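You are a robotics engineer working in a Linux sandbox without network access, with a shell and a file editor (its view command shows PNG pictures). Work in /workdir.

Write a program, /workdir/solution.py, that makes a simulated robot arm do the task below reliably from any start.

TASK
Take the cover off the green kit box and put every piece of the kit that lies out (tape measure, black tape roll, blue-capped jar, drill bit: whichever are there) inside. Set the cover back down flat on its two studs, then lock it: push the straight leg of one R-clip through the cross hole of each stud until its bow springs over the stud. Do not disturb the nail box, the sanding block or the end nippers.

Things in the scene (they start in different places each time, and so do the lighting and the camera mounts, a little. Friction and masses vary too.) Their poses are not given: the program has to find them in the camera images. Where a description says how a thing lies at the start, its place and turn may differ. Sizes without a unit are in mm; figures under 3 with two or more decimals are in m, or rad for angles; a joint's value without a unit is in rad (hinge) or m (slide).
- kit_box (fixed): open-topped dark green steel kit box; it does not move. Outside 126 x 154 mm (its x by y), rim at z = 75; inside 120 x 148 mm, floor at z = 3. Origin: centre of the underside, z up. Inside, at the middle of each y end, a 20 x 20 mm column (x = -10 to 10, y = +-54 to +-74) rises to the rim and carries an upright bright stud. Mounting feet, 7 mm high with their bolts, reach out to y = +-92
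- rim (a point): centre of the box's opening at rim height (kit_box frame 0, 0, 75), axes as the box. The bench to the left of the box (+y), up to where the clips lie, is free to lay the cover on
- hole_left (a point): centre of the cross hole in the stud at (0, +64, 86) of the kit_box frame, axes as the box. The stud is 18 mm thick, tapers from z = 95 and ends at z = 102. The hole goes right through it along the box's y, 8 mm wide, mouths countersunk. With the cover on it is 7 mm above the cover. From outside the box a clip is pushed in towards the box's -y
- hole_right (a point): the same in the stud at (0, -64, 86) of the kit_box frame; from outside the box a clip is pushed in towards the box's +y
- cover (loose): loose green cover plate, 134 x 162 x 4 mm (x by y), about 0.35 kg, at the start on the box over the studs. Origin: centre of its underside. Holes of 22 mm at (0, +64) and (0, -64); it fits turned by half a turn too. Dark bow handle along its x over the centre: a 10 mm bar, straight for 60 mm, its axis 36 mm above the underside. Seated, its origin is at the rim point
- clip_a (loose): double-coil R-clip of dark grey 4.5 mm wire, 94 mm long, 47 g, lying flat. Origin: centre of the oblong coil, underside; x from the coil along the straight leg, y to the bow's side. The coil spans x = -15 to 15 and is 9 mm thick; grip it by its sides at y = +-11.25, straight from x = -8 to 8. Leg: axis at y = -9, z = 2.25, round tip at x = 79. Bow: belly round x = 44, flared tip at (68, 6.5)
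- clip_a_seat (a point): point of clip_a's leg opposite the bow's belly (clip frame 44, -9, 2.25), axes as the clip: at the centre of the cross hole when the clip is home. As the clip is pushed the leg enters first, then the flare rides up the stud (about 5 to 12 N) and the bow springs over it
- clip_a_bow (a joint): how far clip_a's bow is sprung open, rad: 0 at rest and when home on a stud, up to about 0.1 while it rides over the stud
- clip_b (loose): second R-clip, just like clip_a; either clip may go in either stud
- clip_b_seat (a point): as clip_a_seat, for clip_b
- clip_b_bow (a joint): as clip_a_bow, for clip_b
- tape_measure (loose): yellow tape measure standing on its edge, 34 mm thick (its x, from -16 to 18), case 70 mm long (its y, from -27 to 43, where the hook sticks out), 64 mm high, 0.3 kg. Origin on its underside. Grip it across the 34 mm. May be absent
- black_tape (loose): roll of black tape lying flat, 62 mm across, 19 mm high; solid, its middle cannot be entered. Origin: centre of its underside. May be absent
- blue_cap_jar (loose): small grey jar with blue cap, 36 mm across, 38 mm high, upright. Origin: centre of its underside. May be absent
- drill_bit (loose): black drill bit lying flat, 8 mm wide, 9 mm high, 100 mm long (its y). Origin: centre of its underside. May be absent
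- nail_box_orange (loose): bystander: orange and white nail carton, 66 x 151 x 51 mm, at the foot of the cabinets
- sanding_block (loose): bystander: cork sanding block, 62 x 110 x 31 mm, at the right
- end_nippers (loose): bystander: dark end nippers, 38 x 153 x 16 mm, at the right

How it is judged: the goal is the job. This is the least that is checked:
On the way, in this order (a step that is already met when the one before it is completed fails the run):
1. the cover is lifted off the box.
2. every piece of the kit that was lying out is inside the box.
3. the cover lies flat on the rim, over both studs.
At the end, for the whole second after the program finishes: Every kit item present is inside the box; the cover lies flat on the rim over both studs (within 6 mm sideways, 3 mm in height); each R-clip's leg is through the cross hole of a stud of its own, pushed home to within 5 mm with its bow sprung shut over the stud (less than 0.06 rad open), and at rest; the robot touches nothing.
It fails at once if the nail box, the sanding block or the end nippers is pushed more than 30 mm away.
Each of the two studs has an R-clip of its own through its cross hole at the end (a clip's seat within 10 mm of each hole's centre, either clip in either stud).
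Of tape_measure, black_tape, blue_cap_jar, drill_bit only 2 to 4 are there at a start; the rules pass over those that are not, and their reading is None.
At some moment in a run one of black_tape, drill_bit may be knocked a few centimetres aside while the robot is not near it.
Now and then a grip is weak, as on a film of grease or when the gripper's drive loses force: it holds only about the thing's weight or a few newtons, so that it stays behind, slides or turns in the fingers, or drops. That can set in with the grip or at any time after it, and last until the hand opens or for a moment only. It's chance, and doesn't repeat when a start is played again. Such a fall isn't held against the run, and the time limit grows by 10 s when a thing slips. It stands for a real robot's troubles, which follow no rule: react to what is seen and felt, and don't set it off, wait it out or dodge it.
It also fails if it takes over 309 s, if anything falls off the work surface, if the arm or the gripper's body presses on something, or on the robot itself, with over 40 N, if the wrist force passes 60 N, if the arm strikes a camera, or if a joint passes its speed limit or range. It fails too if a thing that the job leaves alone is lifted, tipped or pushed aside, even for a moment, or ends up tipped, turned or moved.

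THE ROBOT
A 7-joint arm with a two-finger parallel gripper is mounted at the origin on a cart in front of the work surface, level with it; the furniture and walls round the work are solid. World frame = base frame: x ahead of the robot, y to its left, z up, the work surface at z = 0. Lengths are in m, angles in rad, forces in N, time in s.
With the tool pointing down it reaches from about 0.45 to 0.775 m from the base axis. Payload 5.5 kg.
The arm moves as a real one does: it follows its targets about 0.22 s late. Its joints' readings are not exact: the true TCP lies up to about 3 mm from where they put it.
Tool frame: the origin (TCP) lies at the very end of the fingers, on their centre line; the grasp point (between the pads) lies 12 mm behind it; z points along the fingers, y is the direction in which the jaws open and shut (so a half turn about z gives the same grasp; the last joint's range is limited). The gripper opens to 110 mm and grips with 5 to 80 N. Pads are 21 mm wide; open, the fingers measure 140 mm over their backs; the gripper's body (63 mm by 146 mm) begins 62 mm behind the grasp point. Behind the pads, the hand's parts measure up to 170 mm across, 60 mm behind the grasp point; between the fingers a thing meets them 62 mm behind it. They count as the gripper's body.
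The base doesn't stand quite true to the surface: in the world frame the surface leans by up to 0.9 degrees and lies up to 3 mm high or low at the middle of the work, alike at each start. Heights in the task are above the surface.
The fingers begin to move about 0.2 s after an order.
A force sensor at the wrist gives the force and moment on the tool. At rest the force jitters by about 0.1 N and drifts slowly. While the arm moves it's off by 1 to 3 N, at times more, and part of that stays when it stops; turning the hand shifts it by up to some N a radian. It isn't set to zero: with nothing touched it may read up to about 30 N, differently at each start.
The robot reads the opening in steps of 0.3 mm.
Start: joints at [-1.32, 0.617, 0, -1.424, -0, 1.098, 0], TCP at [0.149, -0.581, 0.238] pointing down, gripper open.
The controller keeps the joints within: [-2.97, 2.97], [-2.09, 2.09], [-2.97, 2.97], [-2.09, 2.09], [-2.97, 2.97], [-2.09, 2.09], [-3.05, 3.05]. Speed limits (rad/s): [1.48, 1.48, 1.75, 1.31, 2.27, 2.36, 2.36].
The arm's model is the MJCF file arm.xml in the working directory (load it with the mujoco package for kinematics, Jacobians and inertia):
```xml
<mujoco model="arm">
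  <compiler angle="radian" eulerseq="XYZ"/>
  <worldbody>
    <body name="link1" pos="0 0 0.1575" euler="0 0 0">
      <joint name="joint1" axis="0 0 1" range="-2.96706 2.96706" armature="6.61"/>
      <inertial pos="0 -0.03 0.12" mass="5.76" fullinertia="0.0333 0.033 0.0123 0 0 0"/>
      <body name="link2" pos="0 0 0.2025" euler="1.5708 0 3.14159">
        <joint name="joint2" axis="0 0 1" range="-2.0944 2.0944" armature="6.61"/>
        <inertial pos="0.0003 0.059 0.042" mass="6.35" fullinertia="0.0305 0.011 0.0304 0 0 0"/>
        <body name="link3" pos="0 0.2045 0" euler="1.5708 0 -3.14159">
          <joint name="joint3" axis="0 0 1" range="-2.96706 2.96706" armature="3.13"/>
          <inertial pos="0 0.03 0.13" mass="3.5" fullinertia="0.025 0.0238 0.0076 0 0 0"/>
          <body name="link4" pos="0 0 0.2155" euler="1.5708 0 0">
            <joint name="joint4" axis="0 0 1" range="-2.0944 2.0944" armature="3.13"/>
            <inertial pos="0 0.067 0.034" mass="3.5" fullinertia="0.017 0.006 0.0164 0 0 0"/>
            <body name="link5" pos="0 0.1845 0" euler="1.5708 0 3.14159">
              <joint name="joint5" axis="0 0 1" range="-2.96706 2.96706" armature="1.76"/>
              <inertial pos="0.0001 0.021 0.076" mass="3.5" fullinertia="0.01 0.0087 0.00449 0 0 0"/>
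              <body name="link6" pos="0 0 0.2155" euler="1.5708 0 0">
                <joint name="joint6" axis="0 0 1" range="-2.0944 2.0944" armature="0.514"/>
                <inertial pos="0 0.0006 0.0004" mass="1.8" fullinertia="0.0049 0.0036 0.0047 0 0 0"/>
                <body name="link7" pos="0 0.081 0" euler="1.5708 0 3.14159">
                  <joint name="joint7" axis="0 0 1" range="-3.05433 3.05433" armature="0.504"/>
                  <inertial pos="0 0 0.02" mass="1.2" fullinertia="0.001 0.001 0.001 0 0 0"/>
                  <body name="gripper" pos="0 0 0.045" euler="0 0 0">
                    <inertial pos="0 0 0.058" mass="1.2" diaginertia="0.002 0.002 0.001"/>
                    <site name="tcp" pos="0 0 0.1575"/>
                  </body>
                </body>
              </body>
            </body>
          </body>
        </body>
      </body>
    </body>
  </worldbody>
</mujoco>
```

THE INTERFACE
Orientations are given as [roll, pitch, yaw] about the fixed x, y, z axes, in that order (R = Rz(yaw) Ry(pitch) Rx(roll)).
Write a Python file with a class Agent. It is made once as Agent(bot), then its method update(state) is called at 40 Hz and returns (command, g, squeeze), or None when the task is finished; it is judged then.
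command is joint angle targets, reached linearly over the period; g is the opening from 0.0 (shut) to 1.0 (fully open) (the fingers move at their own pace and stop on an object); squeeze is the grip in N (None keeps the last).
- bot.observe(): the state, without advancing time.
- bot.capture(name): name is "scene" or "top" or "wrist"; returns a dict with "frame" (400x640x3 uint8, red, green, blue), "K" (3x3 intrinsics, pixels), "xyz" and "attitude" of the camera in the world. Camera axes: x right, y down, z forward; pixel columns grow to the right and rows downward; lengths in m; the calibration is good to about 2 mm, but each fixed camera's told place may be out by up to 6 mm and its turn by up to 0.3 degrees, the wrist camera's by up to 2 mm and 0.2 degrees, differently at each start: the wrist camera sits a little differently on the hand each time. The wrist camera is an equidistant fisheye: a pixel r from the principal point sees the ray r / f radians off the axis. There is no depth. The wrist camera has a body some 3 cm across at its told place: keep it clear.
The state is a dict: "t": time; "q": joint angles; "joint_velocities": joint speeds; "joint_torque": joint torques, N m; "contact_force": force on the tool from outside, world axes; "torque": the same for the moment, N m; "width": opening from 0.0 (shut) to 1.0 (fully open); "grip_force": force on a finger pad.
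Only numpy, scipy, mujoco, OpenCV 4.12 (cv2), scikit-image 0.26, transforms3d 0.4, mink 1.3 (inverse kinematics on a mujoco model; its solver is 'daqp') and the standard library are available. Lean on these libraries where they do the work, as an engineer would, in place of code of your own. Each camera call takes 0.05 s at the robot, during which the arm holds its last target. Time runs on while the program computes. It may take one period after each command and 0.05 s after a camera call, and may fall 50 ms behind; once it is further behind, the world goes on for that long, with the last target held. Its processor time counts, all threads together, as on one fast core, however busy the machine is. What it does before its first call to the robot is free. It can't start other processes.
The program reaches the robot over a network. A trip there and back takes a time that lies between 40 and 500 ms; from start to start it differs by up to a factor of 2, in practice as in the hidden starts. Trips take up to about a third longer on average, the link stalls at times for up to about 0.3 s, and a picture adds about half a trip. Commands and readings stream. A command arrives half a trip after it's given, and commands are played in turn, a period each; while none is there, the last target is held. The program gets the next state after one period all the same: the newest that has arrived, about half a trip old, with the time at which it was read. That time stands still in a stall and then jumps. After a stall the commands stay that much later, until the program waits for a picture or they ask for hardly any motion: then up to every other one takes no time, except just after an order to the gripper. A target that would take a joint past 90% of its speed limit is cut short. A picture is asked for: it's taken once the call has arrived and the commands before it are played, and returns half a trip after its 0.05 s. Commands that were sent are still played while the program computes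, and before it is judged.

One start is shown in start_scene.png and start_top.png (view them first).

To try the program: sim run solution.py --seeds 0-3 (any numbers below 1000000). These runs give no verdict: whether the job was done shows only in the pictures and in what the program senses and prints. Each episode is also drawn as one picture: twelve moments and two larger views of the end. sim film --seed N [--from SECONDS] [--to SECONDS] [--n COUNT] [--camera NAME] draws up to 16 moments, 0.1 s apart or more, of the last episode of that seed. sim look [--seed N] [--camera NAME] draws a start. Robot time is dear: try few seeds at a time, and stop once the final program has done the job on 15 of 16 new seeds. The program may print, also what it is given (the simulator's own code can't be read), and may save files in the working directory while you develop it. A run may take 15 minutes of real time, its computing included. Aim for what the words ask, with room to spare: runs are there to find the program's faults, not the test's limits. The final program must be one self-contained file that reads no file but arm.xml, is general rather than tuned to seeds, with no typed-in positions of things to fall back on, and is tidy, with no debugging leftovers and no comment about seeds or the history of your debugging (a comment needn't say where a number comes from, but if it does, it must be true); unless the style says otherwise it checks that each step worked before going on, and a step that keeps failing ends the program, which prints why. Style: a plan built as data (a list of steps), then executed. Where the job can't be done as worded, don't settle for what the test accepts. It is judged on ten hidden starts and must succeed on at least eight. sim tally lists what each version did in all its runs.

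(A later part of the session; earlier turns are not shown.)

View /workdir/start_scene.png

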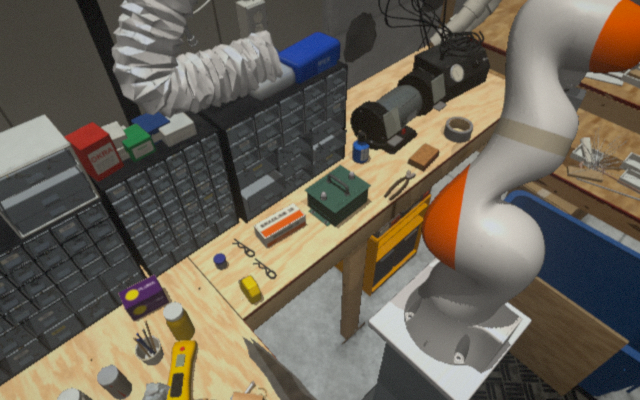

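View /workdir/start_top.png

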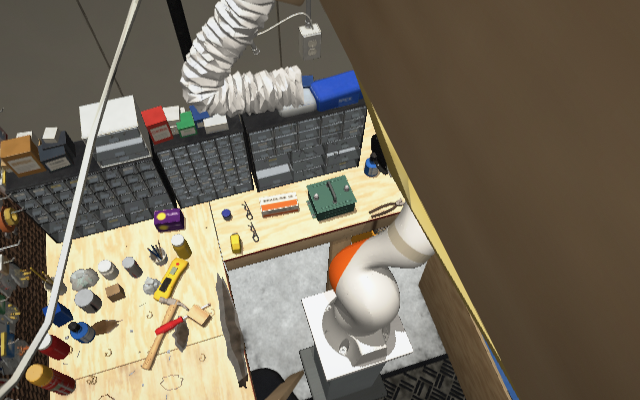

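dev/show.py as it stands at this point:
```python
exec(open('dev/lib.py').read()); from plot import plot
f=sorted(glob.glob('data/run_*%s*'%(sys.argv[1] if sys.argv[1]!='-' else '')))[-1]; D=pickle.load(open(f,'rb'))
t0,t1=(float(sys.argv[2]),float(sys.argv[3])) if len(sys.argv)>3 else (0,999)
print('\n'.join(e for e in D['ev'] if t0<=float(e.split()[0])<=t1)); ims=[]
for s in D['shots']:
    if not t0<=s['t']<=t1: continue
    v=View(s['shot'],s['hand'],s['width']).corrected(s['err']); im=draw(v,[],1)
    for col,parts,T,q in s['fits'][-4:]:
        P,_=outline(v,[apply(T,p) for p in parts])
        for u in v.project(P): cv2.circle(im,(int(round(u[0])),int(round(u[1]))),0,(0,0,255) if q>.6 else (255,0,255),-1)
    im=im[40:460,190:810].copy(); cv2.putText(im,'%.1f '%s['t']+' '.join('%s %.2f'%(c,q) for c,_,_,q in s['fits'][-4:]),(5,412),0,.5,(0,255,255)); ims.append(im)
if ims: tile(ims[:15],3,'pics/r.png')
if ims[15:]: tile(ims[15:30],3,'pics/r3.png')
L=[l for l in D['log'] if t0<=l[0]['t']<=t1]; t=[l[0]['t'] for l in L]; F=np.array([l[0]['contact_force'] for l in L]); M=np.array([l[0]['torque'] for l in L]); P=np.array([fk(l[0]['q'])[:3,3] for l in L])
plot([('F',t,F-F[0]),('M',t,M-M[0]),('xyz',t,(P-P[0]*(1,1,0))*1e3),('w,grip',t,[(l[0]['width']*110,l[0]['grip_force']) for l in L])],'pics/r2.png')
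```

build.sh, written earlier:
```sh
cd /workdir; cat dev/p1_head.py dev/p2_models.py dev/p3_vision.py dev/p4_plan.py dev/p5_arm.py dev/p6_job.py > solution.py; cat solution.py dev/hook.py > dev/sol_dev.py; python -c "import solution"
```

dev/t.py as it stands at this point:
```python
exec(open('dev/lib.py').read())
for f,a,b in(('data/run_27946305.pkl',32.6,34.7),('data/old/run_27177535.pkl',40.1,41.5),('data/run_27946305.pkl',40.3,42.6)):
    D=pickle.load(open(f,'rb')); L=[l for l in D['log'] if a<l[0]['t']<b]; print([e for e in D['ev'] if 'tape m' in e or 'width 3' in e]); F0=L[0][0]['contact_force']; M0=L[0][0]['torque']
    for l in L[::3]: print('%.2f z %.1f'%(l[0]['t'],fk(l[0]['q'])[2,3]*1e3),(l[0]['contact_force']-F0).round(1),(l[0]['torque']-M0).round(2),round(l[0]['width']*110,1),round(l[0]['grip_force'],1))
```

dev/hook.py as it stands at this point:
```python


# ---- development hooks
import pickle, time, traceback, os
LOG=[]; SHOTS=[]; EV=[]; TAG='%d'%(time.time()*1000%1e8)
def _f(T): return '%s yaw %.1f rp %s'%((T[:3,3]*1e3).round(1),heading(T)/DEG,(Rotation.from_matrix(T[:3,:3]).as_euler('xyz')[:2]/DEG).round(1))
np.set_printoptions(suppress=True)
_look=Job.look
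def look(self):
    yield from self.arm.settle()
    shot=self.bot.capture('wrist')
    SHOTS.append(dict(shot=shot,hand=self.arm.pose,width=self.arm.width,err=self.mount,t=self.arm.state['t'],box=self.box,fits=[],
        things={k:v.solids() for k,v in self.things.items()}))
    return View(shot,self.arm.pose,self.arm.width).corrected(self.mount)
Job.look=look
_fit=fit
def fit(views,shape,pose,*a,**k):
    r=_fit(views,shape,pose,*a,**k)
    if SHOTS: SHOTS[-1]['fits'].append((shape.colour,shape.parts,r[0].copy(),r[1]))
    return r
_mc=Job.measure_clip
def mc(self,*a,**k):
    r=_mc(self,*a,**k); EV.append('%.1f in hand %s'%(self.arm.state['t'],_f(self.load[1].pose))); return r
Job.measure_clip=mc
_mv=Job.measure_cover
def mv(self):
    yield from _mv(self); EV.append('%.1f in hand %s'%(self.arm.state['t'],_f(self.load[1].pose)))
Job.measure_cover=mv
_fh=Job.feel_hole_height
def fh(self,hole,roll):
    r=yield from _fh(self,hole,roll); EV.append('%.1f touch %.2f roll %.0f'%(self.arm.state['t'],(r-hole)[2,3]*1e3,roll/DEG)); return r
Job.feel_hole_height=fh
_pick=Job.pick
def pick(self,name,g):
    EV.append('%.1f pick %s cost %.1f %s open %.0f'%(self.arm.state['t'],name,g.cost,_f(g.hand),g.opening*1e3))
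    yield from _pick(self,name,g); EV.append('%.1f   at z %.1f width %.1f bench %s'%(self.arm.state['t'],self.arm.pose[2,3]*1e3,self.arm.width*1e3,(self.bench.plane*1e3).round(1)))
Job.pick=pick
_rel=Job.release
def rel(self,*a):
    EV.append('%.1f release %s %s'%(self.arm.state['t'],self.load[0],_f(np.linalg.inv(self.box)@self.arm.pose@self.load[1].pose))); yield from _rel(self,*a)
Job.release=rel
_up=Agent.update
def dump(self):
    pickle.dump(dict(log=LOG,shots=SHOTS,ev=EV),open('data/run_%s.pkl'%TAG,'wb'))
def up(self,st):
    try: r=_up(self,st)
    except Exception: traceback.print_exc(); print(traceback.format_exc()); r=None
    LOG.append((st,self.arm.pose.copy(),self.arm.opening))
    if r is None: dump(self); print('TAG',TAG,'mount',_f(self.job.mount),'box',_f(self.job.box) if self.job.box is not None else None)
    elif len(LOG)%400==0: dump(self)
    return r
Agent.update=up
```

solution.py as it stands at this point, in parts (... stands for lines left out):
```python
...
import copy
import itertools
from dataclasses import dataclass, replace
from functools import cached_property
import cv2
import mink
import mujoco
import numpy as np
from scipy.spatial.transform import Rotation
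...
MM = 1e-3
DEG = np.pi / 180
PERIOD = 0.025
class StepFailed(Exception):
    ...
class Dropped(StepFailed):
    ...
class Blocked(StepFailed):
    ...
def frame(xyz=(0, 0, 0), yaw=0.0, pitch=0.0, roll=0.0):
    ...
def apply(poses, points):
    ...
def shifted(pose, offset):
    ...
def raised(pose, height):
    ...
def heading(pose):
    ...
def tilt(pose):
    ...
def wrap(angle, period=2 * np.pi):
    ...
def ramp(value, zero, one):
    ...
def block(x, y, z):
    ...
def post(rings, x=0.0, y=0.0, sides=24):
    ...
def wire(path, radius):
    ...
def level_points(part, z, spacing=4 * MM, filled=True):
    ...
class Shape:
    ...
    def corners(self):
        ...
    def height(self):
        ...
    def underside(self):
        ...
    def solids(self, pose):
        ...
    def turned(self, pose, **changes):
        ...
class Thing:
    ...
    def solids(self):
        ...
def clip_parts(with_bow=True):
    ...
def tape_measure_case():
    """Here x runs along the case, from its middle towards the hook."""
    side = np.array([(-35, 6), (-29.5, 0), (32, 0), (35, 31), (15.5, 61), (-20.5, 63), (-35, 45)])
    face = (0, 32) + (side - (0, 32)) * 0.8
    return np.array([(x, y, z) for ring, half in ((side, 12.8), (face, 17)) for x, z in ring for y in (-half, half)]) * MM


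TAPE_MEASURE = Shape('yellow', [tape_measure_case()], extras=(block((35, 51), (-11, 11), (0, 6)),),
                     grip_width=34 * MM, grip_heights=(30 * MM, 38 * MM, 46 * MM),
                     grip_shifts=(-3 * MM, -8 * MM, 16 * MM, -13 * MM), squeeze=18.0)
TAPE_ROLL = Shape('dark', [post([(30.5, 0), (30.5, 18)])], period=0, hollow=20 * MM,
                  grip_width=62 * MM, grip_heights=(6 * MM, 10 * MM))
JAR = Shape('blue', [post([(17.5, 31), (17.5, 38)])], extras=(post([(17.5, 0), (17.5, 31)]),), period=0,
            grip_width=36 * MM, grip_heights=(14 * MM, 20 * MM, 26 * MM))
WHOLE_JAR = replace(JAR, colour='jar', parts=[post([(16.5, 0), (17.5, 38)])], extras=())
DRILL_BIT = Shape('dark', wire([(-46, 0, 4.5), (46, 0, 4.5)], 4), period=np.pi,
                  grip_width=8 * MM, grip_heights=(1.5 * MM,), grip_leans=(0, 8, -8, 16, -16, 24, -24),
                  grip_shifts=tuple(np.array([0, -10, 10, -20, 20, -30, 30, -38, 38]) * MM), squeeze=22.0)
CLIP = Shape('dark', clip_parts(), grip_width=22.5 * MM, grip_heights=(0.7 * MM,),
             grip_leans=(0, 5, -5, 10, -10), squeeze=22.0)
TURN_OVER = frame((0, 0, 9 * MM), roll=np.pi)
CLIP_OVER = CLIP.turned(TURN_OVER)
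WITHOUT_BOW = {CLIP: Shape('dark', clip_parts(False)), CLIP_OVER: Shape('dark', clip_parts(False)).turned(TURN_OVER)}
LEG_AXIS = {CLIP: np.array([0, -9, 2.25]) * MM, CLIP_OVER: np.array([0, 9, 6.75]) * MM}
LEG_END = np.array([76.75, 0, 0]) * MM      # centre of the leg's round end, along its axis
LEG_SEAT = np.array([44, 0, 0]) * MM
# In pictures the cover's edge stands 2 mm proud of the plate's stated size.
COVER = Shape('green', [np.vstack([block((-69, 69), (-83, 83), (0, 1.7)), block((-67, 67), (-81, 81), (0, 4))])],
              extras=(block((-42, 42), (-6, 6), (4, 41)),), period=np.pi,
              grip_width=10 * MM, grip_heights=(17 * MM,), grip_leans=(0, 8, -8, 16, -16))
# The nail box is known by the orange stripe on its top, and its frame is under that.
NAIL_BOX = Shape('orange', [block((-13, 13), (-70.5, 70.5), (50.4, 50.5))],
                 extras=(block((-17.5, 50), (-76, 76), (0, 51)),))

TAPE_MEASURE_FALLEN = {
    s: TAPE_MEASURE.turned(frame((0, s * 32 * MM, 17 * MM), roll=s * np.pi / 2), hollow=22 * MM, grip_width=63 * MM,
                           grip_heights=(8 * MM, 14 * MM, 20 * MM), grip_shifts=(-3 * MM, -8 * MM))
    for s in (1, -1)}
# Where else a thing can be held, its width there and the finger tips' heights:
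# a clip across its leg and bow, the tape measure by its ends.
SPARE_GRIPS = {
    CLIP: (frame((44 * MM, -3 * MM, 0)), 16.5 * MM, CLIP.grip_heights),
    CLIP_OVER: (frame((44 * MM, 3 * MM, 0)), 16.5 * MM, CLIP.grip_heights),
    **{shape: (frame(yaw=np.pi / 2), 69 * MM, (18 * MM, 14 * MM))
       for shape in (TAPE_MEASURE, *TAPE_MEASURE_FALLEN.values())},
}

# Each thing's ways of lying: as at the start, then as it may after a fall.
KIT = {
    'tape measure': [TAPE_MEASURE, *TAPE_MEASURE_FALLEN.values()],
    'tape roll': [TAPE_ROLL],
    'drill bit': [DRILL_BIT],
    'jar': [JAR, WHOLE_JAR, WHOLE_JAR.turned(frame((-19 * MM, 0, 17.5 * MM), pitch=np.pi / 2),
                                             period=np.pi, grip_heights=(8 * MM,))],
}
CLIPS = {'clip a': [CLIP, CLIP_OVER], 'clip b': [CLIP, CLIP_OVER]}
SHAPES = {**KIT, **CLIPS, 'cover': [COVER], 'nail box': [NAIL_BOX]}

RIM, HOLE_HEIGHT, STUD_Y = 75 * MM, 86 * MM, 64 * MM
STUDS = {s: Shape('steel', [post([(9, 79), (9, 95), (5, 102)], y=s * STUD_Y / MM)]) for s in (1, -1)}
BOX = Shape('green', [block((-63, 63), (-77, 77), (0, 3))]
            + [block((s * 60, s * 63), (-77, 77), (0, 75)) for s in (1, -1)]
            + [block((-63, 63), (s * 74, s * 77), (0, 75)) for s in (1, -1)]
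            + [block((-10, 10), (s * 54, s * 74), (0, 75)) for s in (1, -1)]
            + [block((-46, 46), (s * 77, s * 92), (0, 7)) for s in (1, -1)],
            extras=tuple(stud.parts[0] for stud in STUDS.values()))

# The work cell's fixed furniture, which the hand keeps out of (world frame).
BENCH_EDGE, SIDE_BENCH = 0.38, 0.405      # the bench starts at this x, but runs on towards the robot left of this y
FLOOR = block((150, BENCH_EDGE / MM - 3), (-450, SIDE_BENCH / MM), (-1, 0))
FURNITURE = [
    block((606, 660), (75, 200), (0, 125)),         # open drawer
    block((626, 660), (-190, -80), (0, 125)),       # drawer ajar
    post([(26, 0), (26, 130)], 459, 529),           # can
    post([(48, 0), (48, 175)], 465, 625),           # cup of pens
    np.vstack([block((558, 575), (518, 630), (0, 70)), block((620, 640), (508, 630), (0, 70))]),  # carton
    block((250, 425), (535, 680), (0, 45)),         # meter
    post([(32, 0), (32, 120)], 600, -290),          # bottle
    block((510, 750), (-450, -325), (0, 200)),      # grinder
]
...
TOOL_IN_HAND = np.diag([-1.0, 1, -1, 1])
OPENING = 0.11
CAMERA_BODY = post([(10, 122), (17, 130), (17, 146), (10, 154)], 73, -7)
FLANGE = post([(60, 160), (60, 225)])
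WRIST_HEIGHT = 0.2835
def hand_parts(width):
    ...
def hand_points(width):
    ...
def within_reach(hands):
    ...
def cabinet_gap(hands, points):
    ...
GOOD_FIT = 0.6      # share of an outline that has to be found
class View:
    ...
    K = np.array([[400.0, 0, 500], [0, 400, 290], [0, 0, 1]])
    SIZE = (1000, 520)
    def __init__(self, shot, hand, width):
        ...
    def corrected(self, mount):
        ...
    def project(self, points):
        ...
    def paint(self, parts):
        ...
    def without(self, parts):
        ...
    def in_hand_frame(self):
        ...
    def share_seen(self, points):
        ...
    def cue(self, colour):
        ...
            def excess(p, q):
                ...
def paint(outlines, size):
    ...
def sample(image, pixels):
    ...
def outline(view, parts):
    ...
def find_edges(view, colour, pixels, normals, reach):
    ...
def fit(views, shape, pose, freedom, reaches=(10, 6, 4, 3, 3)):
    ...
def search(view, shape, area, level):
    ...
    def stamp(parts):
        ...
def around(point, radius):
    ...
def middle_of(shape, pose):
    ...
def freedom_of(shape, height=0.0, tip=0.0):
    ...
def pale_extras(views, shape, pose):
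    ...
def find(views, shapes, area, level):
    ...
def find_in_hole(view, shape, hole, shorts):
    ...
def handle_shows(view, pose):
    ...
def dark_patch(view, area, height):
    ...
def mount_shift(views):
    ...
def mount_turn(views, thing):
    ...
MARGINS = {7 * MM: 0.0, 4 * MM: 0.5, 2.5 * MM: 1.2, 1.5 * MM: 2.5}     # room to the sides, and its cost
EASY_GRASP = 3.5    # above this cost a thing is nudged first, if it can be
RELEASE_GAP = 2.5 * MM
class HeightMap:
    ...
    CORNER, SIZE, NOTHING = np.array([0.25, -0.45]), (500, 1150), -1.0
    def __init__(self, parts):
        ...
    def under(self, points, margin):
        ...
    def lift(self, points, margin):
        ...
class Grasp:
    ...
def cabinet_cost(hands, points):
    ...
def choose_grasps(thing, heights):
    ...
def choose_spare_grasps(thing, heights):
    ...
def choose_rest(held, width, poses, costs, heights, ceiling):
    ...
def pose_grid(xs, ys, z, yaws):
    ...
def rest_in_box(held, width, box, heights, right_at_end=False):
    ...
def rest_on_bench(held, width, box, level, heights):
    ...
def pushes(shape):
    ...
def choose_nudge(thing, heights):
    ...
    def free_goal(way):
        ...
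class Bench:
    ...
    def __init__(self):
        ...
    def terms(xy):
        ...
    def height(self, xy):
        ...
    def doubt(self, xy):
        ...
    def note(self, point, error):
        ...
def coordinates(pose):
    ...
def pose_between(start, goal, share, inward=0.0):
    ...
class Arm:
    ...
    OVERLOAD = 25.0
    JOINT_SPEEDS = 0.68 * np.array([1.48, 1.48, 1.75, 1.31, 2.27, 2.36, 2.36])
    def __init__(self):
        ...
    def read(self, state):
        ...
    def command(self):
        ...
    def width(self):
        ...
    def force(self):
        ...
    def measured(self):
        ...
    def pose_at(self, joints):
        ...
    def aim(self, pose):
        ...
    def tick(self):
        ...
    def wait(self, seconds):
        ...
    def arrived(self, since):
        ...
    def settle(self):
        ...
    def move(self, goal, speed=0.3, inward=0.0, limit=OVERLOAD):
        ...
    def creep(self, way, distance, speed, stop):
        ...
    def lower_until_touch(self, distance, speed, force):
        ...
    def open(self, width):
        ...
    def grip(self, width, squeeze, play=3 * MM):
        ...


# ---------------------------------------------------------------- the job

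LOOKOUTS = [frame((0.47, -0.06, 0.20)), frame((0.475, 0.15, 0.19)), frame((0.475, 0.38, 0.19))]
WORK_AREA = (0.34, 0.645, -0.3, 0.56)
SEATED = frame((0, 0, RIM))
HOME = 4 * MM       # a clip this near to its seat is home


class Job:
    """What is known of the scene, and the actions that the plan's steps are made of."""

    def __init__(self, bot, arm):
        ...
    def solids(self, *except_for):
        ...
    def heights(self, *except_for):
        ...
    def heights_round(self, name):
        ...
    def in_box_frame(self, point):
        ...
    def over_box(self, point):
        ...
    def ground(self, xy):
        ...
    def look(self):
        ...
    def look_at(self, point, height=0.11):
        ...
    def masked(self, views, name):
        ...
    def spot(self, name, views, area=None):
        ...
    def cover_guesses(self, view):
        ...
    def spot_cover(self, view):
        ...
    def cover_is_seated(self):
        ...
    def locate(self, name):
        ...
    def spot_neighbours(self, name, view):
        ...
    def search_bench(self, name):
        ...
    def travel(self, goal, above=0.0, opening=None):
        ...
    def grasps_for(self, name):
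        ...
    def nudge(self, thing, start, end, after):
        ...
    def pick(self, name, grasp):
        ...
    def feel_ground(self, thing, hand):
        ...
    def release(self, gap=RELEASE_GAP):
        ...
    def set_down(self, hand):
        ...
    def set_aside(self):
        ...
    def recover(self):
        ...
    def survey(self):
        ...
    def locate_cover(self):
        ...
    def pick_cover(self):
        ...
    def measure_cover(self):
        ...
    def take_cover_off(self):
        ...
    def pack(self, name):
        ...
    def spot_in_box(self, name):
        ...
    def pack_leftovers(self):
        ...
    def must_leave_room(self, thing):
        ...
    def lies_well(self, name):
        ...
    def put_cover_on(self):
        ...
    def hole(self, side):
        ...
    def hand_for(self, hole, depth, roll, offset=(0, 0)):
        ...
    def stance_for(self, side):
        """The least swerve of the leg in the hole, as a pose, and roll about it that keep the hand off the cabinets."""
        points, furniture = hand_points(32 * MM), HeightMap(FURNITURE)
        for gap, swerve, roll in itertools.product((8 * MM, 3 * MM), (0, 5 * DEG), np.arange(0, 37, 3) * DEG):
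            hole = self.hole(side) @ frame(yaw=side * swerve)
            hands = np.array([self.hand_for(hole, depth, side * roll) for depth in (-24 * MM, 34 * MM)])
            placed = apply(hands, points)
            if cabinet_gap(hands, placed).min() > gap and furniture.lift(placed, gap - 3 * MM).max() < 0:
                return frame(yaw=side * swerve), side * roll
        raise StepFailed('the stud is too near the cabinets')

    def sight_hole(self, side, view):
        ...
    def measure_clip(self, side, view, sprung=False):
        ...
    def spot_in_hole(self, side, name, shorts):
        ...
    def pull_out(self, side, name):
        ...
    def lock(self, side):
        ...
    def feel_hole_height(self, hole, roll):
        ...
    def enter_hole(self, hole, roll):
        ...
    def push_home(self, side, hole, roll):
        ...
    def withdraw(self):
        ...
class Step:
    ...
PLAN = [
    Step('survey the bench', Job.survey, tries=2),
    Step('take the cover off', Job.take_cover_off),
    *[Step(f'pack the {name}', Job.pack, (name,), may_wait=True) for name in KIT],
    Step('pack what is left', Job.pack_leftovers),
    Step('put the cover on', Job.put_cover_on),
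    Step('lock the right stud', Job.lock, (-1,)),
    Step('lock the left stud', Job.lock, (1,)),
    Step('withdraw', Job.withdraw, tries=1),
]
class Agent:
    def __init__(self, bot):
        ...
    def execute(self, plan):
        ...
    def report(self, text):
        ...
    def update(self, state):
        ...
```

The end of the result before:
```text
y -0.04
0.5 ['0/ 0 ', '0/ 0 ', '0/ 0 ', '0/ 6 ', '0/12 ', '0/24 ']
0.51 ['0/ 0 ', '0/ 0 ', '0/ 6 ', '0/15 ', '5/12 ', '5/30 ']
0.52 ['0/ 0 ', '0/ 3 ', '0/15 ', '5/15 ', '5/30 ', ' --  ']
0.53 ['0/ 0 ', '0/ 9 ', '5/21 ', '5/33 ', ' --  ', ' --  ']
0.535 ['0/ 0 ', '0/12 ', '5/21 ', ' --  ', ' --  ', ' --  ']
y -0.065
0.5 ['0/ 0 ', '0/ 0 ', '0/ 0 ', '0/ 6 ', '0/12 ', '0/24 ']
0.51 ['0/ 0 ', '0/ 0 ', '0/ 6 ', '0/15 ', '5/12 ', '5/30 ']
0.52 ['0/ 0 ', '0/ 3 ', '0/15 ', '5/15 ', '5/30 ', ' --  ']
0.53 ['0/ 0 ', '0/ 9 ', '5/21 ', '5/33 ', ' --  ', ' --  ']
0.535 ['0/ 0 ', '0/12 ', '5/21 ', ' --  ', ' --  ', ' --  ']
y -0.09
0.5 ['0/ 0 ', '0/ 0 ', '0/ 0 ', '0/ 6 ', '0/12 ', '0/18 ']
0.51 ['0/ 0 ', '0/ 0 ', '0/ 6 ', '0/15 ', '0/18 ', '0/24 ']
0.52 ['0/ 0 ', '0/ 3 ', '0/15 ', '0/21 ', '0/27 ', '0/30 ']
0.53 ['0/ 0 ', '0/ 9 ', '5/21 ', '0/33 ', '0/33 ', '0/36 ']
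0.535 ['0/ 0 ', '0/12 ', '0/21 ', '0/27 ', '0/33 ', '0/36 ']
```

```bash
cd /workdir && python - <<'E'
exec(open('dev/lib.py').read())
vs=[]
for tag,t in (('33946800',5.8),('32630136',136.8),('32630136',159.8)):
    D=pickle.load(open('data/run_%s.pkl'%tag,'rb')); s=min(D['shots'],key=lambda s:abs(s['t']-t)); vs.append(View(s['shot'],s['hand'],s['width']).corrected(D['shots'][-1]['err']))
def tri(*obs):
    A=np.zeros((3,3));b=np.zeros(3)
    for i,u in obs:
        d=vs[i].axes@np.linalg.solve(View.K,[*u,1]); d/=np.linalg.norm(d); Pm=np.eye(3)-np.outer(d,d); A+=Pm; b+=Pm@vs[i].centre
    p=np.linalg.solve(A,b); return (p*1e3).round(),[(vs[i].project(p)-u).round() for i,u in obs]
print('left lower corner',tri((0,(413,51)),(1,(668,87))))
print('tab left',tri((0,(515,64)),(1,(828,107))),'tab right',tri((0,(570,64)),(1,(912,106))))
ims=[(255*(draw(v,[],3)[a:a+420,b:b+1300]/255.)**.6).astype('u1') for v,(a,b) in zip(vs,((0,1000),(0,1700),(1050,100)))]
tile(ims,1,'pics/a.png')
for i,u in ((0,(667,49)),):
    d=vs[i].axes@np.linalg.solve(View.K,[*u,1]); print([((vs[i].centre+d*(z-vs[i].centre[2])/d[2])*1e3).round() for z in (.06,.07,.08,.09)])
E
```

View /workdir/pics/a.png

```text
left lower corner (array([611., 189.,  78.]), [array([ 0., -0.]), array([-0.,  0.])])
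tab left (array([600., 134.,  97.]), [array([ 0., -0.]), array([-0.,  1.])]) tab right (array([599., 106., 102.]), [array([ 0., -1.]), array([-1.,  2.])])
[array([615.,  43.,  60.]), array([612.,  47.,  70.]), array([610.,  50.,  80.]), array([607.,  54.,  90.])]
```

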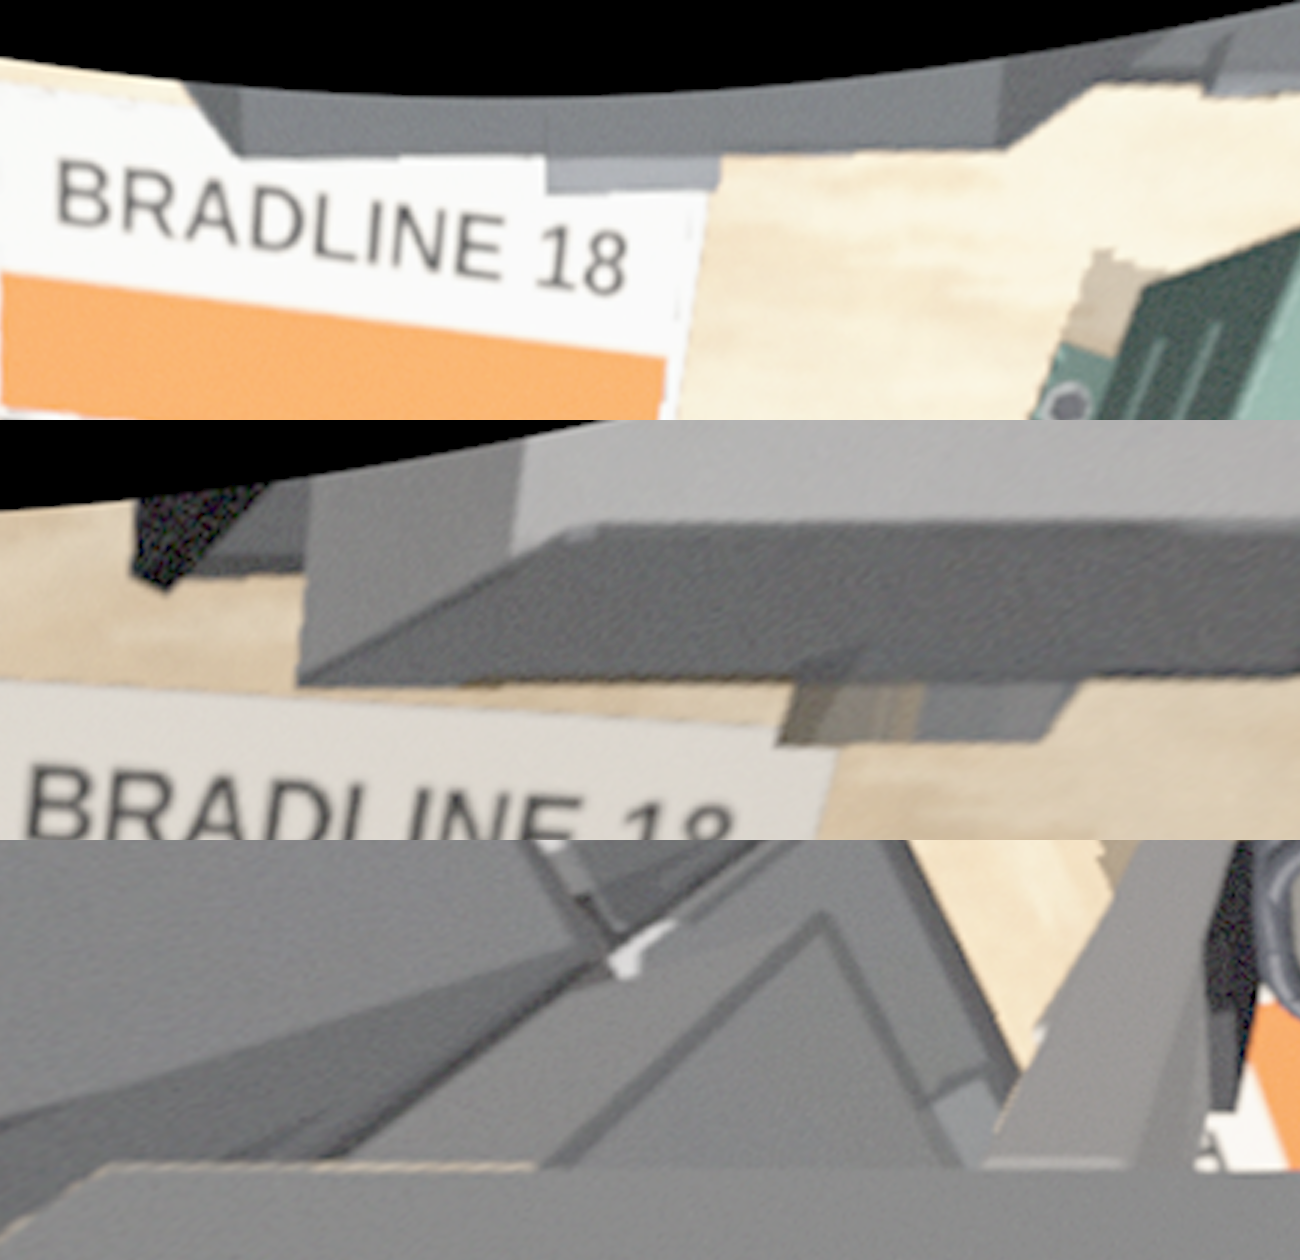

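```bash
cd /workdir && python - <<'E'
exec(open('dev/lib.py').read())
D=pickle.load(open('data/run_32630136.pkl','rb')); s=min(D['shots'],key=lambda s:abs(s['t']-136.8)); v=View(s['shot'],s['hand'],s['width']).corrected(D['shots'][-1]['err'])
d=v.axes@np.linalg.solve(View.K,[(1700+570)/3,(530-420)/3,1]); print('top corner',(v.centre+d*(.189-v.centre[1])/d[1]),(v.centre+d*(.611-v.centre[0])/d[0]))
E
python - <<'E'
exec(open('dev/ed.py').read())
sub(M,"    block((606, 660), (75, 200), (0, 125)),         # open drawer\n","    block((610, 660), (48, 192), (0, 132)),         # open drawer\n    block((599, 610), (104, 136), (0, 106)),        # its tab\n")
s=open('dev/'+J).read(); print(s.count('-24 * MM')); s=s.replace('-24 * MM','STAND_OFF'); open('dev/'+J,'w').write(s)
sub(J,"HOME = 4 * MM ","STAND_OFF = -19 * MM    # where the leg's end waits, from the hole's centre\nHOME = 4 * MM     ")
sub(J,"((8 * MM, 3 * MM), (0, 5 * DEG), np.arange","((8 * MM, 3 * MM), (0, 4 * DEG, 7 * DEG), np.arange")
sub(J,"points, furniture = hand_points(32 * MM)","points, furniture = hand_points(CLIP.grip_width)")
E
sh dev/build.sh; python - <<'E'
from solution import *
J=Job(None,None); J.load=('c',Thing(CLIP,frame((0,0,-.0007))))
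for y in (-.04,-.065,-.09):
  print('y',y)
  for x in (.50,.51,.52,.53,.535):
    row=[]
    for yaw in (0,-8,-14,-17,-20,-22):
        J.box=frame((x,y,0),yaw*DEG)
        try:
            s,r=J.stance_for(1); hs=np.array([J.hand_for(J.hole(1)@s,d,r) for d in (-.019,.034)]); row.append('%d/%2d%s'%(round(heading(s)/DEG),round(r/DEG),' ' if within_reach(hs).all() else '!'))
        except StepFailed: row.append(' --  ')
    print(x,row)
E
(cat dev/sol_dev.py dev/inject.py; echo "keep('survey','lock the left'); FAULTS=[]; Job.stance_for=lambda s,side:(frame(yaw=7*DEG),30*DEG)") > dev/test_stance.py
(sim run dev/test_stance.py --seeds 7 > data/o1.txt 2>&1 & sim run dev/sol_dev.py --seeds 12 > data/o2.txt 2>&1 &
for i in 0 1; do OMP_NUM_THREADS=1 OPENBLAS_NUM_THREADS=1 timeout 1500 python dev/mc2.py $((i*80)) $((i*80+80)) > data/mc$i.txt 2>&1 & done; wait); cat data/o1.txt data/o2.txt; cat data/mc[01].txt | wc -l; cat data/mc[01].txt | grep ":\|Error\|line"
```

```text
top corner [0.6126059  0.189      0.13826356] [0.611      0.19225671 0.14401397]
3
y -0.04
0.5 ['0/ 0 ', '0/ 0 ', '0/ 0 ', '0/ 6 ', '0/12 ', '0/30 ']
0.51 ['0/ 0 ', '0/ 0 ', '0/ 6 ', '0/12 ', '4/21 ', '7/24 ']
0.52 ['0/ 0 ', '0/ 3 ', '0/24 ', '4/30 ', '7/21 ', ' --  ']
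0.53 ['0/ 0 ', '0/ 9 ', '4/36!', '7/30 ', ' --  ', ' --  ']
0.535 ['0/ 0 ', '0/12 ', '7/36!', ' --  ', ' --  ', ' --  ']
y -0.065
0.5 ['0/ 0 ', '0/ 0 ', '0/ 0 ', '0/ 6 ', '0/12 ', '0/15 ']
0.51 ['0/ 0 ', '0/ 0 ', '0/ 6 ', '0/12 ', '0/18 ', '0/24 ']
0.52 ['0/ 0 ', '0/ 3 ', '0/12 ', '0/18 ', '4/21 ', '7/21 ']
0.53 ['0/ 0 ', '0/ 9 ', '0/21 ', '4/27 ', '7/36!', ' --  ']
0.535 ['0/ 0 ', '0/12 ', '4/18 ', '7/24 ', '7/36 ', ' --  ']
y -0.09
0.5 ['0/ 0 ', '0/ 0 ', '0/ 0 ', '0/ 6 ', '0/12 ', '0/15 ']
0.51 ['0/ 0 ', '0/ 0 ', '0/ 6 ', '0/12 ', '0/18 ', '0/24 ']
0.52 ['0/ 0 ', '0/ 3 ', '0/12 ', '0/18 ', '4/21 ', '7/21 ']
0.53 ['0/ 0 ', '0/ 9 ', '0/21 ', '4/27 ', '7/36!', ' --  ']
0.535 ['0/ 0 ', '0/12 ', '4/18 ', '7/24 ', '7/36!', ' --  ']
seed 7: ran (32.69 s, 4.09 s of it while the program computed)
  peaks (forces smoothed over 0.04 s; joint_speed as a share of its limit): {'wrist_N': 12.0, 'joint_speed': 0.89}
  printed:
      0.0 s  survey the bench
      lying out: drill bit, tape measure, tape roll
      8.1 s  lock the left stud
     29.2 s    failed: the pose is out of reach
      while laying it down: the pose is out of reach
     31.2 s    failed: the pose is out of reach
     31.2 s    failed: the pose is out of reach
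     31.2 s    failed: the pose is out of reach
     31.2 s    failed: the pose is out of reach
     31.2 s  stopped: could not lock the left stud
    TAG 35104316 mount [-0.5 -0.4 -0.6] yaw -0.7 rp [0. 0.] box [527.8 -61.   -1.1] yaw -15.4 rp [0. 0.]
seed 7 drawn, picture: /workdir/pics/film_38_7.png
1 run
seed 12: ran (181.28 s, 7.44 s of it while the program computed)
  peaks (forces smoothed over 0.04 s; joint_speed as a share of its limit): {'wrist_N': 33.43, 'joint_speed': 0.68}
  printed:
      0.0 s  survey the bench
      lying out: drill bit, jar, tape measure, tape roll
      7.9 s  take the cover off
     24.5 s  pack the tape measure
     43.4 s  pack the tape roll
     60.9 s  pack the drill bit
     81.6 s  pack the jar
     97.7 s  pack what is left
     97.7 s  put the cover on
    112.6 s  lock the right stud
      the clip is 0.7 mm from home
    145.8 s  lock the left stud
      the clip is 1.3 mm from home
    176.7 s  withdraw
    179.8 s  done: the kit is packed and locked
    TAG 35104326 mount [-1.2  0.  -1.4] yaw -0.5 rp [0. 0.] box [519.7 -73.5  -0.8] yaw -16.4 rp [0. 0.]
seed 12 drawn, picture: /workdir/pics/film_39_12.png
1 run
160
10 76s ['pack the drill bit: there is no room to grip drill bit', "STOPPED: COULD NOT PACK THE DRILL BIT | box [532. -82.   0.] yaw -1 tilt 0 | ['[589. 322.   0.] yaw -10 tilt 0']"]
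29 131s ['pack the drill bit: the drill bit had to be laid aside for a better grip']
41 170s ['spare tape measure', 'lock the left stud: the stud is too near the cabinets', "STOPPED: COULD NOT LOCK THE LEFT STUD | box [532. -47.   0.] yaw -19 tilt 0 | ['[425. 282.   0.] yaw -3 tilt 0', '[523. 295.   0.] yaw 20 tilt 0']"]
55 121s ['spare tape measure', 'lock the left stud: the pose is out of reach', "STOPPED: COULD NOT LOCK THE LEFT STUD | box [522. -41.   0.] yaw -17 tilt 0 | ['[433. 324.   0.] yaw -12 tilt 0', '[512. 257.   0.] yaw 10 tilt 0']"]
66 182s ['lock the left stud: the stud is too near the cabinets', "STOPPED: COULD NOT LOCK THE LEFT STUD | box [529. -52.   0.] yaw -20 tilt 0 | ['[409. 263.   0.] yaw 1 tilt 0', '[548. 300.   0.] yaw 7 tilt 0']"]
75 161s ['pack the drill bit: the drill bit had to be laid aside for a better grip']
80 152s ['lock the left stud: the pose is out of reach', "STOPPED: COULD NOT LOCK THE LEFT STUD | box [515. -94.   0.] yaw -21 tilt 0 | ['[431. 303.   0.] yaw 10 tilt 0', '[522. 253.   0.] yaw 11 tilt 0']"]
82 182s ['spare tape measure', 'lock the left stud: the stud is too near the cabinets', "STOPPED: COULD NOT LOCK THE LEFT STUD | box [535. -42.   0.] yaw -17 tilt 0 | ['[414. 247.   0.] yaw 16 tilt 0', '[513. 297.   0.] yaw -8 tilt 0']"]
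93 131s ['lock the left stud: the pose is out of reach', "STOPPED: COULD NOT LOCK THE LEFT STUD | box [534. -61.   0.] yaw -11 tilt 0 | ['[444. 263.   0.] yaw 10 tilt 0', '[473. 318.   0.] yaw 26 tilt 0']"]
98 178s ['spare tape measure', 'lock the left stud: the stud is too near the cabinets', "STOPPED: COULD NOT LOCK THE LEFT STUD | box [531. -42.   0.] yaw -20 tilt 0 | ['[416. 215.   0.] yaw -5 tilt 0', '[504. 240.   0.] yaw -13 tilt 0']"]
104 138s ['nudge', 'lock the left stud: the pose is out of reach', "STOPPED: COULD NOT LOCK THE LEFT STUD | box [523. -52.   0.] yaw -17 tilt 0 | ['[434. 260.   0.] yaw 7 tilt 0', '[541. 231.   0.] yaw 8 tilt 0']"]
105 156s ['spare tape measure', 'lock the left stud: the pose is out of reach', "STOPPED: COULD NOT LOCK THE LEFT STUD | box [508. -34.   0.] yaw -20 tilt 0 | ['[440. 275.   0.] yaw 6 tilt 0', '[500. 246.   0.] yaw 15 tilt 0']"]
134 44s ['pack the drill bit: there is no room to grip drill bit', "STOPPED: COULD NOT PACK THE DRILL BIT | box [533. -64.   0.] yaw -8 tilt 0 | ['[589. 467.   0.] yaw -22 tilt 0']"]
147 77s ['pack the tape roll: there is no room to grip tape roll', "STOPPED: COULD NOT PACK THE TAPE ROLL | box [534. -47.   0.] yaw -6 tilt 0 | ['[513. 507.   0.] yaw 22 tilt 0']"]
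153 115s ['lock the left stud: the pose is out of reach', "STOPPED: COULD NOT LOCK THE LEFT STUD | box [530. -61.   0.] yaw -19 tilt 0 | ['[420. 280.   0.] yaw 15 tilt 0', '[542. 261.   0.] yaw -10 tilt 0']"]
```

```bash
cd /workdir && cat > dev/peaks.py <<'E'
exec(open('dev/lib.py').read())
for tag in sys.argv[1:]:
    D=pickle.load(open('data/run_%s.pkl'%tag,'rb')); L=D['log']
    t=np.array([l[0]['t'] for l in L]); F=np.array([l[0]['contact_force'] for l in L]); F-=np.median(F,0); n=np.linalg.norm(F,axis=1)
    for k in range(3):
        i=n.argmax(); print(tag,'%.1f'%t[i],F[i].round(1),fmt(fk(L[i][0]['q'])),round(L[i][0]['width']*110,1)); n[abs(t-t[i])<2]=0
E
python dev/peaks.py 35104326; python dev/show.py 35104326 24 100; python - <<'E'
exec(open('dev/lib.py').read())
D=pickle.load(open('data/run_35104316.pkl','rb'))
for l in D['log'][::16]:
    if l[0]['t']>19: print('%.1f'%l[0]['t'],np.round(l[0]['q'],2),(l[1][:3,3]*1e3).round())
E
```

View /workdir/pics/r.png

```text
35104326 22.4 [-6.1  0.1 35.4] [468.7 121.4  24.5] yaw 0.4 rp [ 0.2 -0.5] 9.9
35104326 121.5 [-1.6 -0.7  9.1] [451.3 224.1   0. ] yaw 1.9 rp [-0.  0.] 39.4
35104326 141.4 [-7.3  0.6 -0.5] [ 477.3 -184.9   82.7] yaw 73.6 rp [ 0.1 -0. ] 22.3
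27.3 pick tape measure cost 3.5 [492.  457.7  19.4] yaw -70.7 rp [0. 8.] open 80
32.3   at z 19.4 width 69.6 bench [-0.4 -4.7  0.9]
40.2 release tape measure [  3.  -32.    4.2] yaw 180.0 rp [0. 0.]
46.1 pick tape roll cost 0.7 [493.6 297.3   9.7] yaw -60.0 rp [0. 0.] open 79
50.5   at z 9.7 width 59.2 bench [-0.4 -4.7  0.9]
57.7 release tape roll [ 9.  20.   9.5] yaw 150.0 rp [0. 0.]
64.0 pick drill bit cost 0.2 [529.1 350.9   1.1] yaw 22.3 rp [0. 0.] open 25
73.0   at z 1.3 width 8.7 bench [-0.4 -3.9  1.3]
79.3 release drill bit [-0.  14.  33.5] yaw 0.0 rp [0. 0.]
85.2 pick jar cost 0.1 [413.2 439.6  14.3] yaw 15.0 rp [0. 0.] open 53
89.5   at z 14.3 width 35.2 bench [-0.4 -3.9  1.3]
95.5 release jar [-33.   30.   28.8] yaw -15.0 rp [-0.  0.]
100.0 pick cover cost 0.0 [468.2 121.   17.9] yaw -0.2 rp [0. 0.] open 27
19.2 [ 0.56  0.83  0.   -1.85 -0.    0.46  0.43] [413. 257.   0.]
19.5 [ 0.56  0.83 -0.   -1.85 -0.    0.46  0.43] [413. 257.   1.]
19.9 [ 0.56  0.83  0.   -1.85 -0.    0.46  0.43] [413. 257.   1.]
20.4 [ 0.56  0.83 -0.   -1.85 -0.    0.46  0.43] [413. 257.   1.]
20.8 [ 0.56  0.83 -0.   -1.85 -0.    0.46  0.43] [413. 257.   9.]
21.2 [ 0.56  0.82  0.   -1.86 -0.    0.47  0.43] [413. 257.  21.]
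21.6 [ 0.56  0.79 -0.   -1.86 -0.    0.49  0.43] [413. 257.  21.]
22.4 [ 0.56  0.79  0.   -1.86 -0.    0.49  0.43] [413. 257.  56.]
22.8 [ 0.56  0.71  0.   -1.87 -0.    0.56  0.43] [413. 257. 123.]
23.2 [ 0.56  0.59 -0.   -1.87 -0.    0.69  0.43] [419. 251. 127.]
23.6 [ 0.53  0.57  0.   -1.87  0.02  0.7   0.45] [445. 223. 127.]
23.9 [ 0.44  0.56  0.   -1.88  0.12  0.65  0.54] [486. 181. 127.]
24.4 [ 0.3   0.54 -0.   -1.94  0.27  0.48  0.75] [526. 138. 127.]
24.8 [ 0.24  0.53 -0.   -2.01  0.21  0.25  1.22] [543. 120. 127.]
25.2 [ 0.24  0.54 -0.   -2.02 -0.23  0.15  1.86] [554. 109. 127.]
25.6 [ 0.25  0.55 -0.   -2.02 -0.73  0.14  2.49] [566.  96. 127.]
25.9 [ 0.28  0.57 -0.03 -2.01 -1.09  0.18  2.98] [567.  95. 112.]
26.4 [ 0.41  0.62 -0.18 -2.   -1.06  0.12  3.04] [567.  95.  94.]
26.8 [ 0.5   0.67 -0.29 -2.   -1.02  0.05  3.04] [567.  95.  94.]
27.4 [ 0.5   0.68 -0.3  -2.   -1.02  0.04  3.04] [565.  91.  93.]
27.9 [ 0.51  0.68 -0.31 -2.   -1.02  0.03  3.04] [565.  91.  87.]
28.2 [ 0.53  0.69 -0.34 -2.   -1.    0.01  3.04] [565.  91.  86.]
28.6 [ 0.54  0.7  -0.35 -2.   -1.    0.    3.04] [565.  91.  86.]
29.1 [ 0.54  0.7  -0.35 -2.   -1.    0.    3.04] [565.  91.  86.]
30.5 [ 0.54  0.7  -0.35 -2.   -0.87 -0.    2.92] [565.  91.  85.]
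30.9 [ 0.54  0.7  -0.35 -2.01 -0.3  -0.    2.34] [565.  91.  85.]
```

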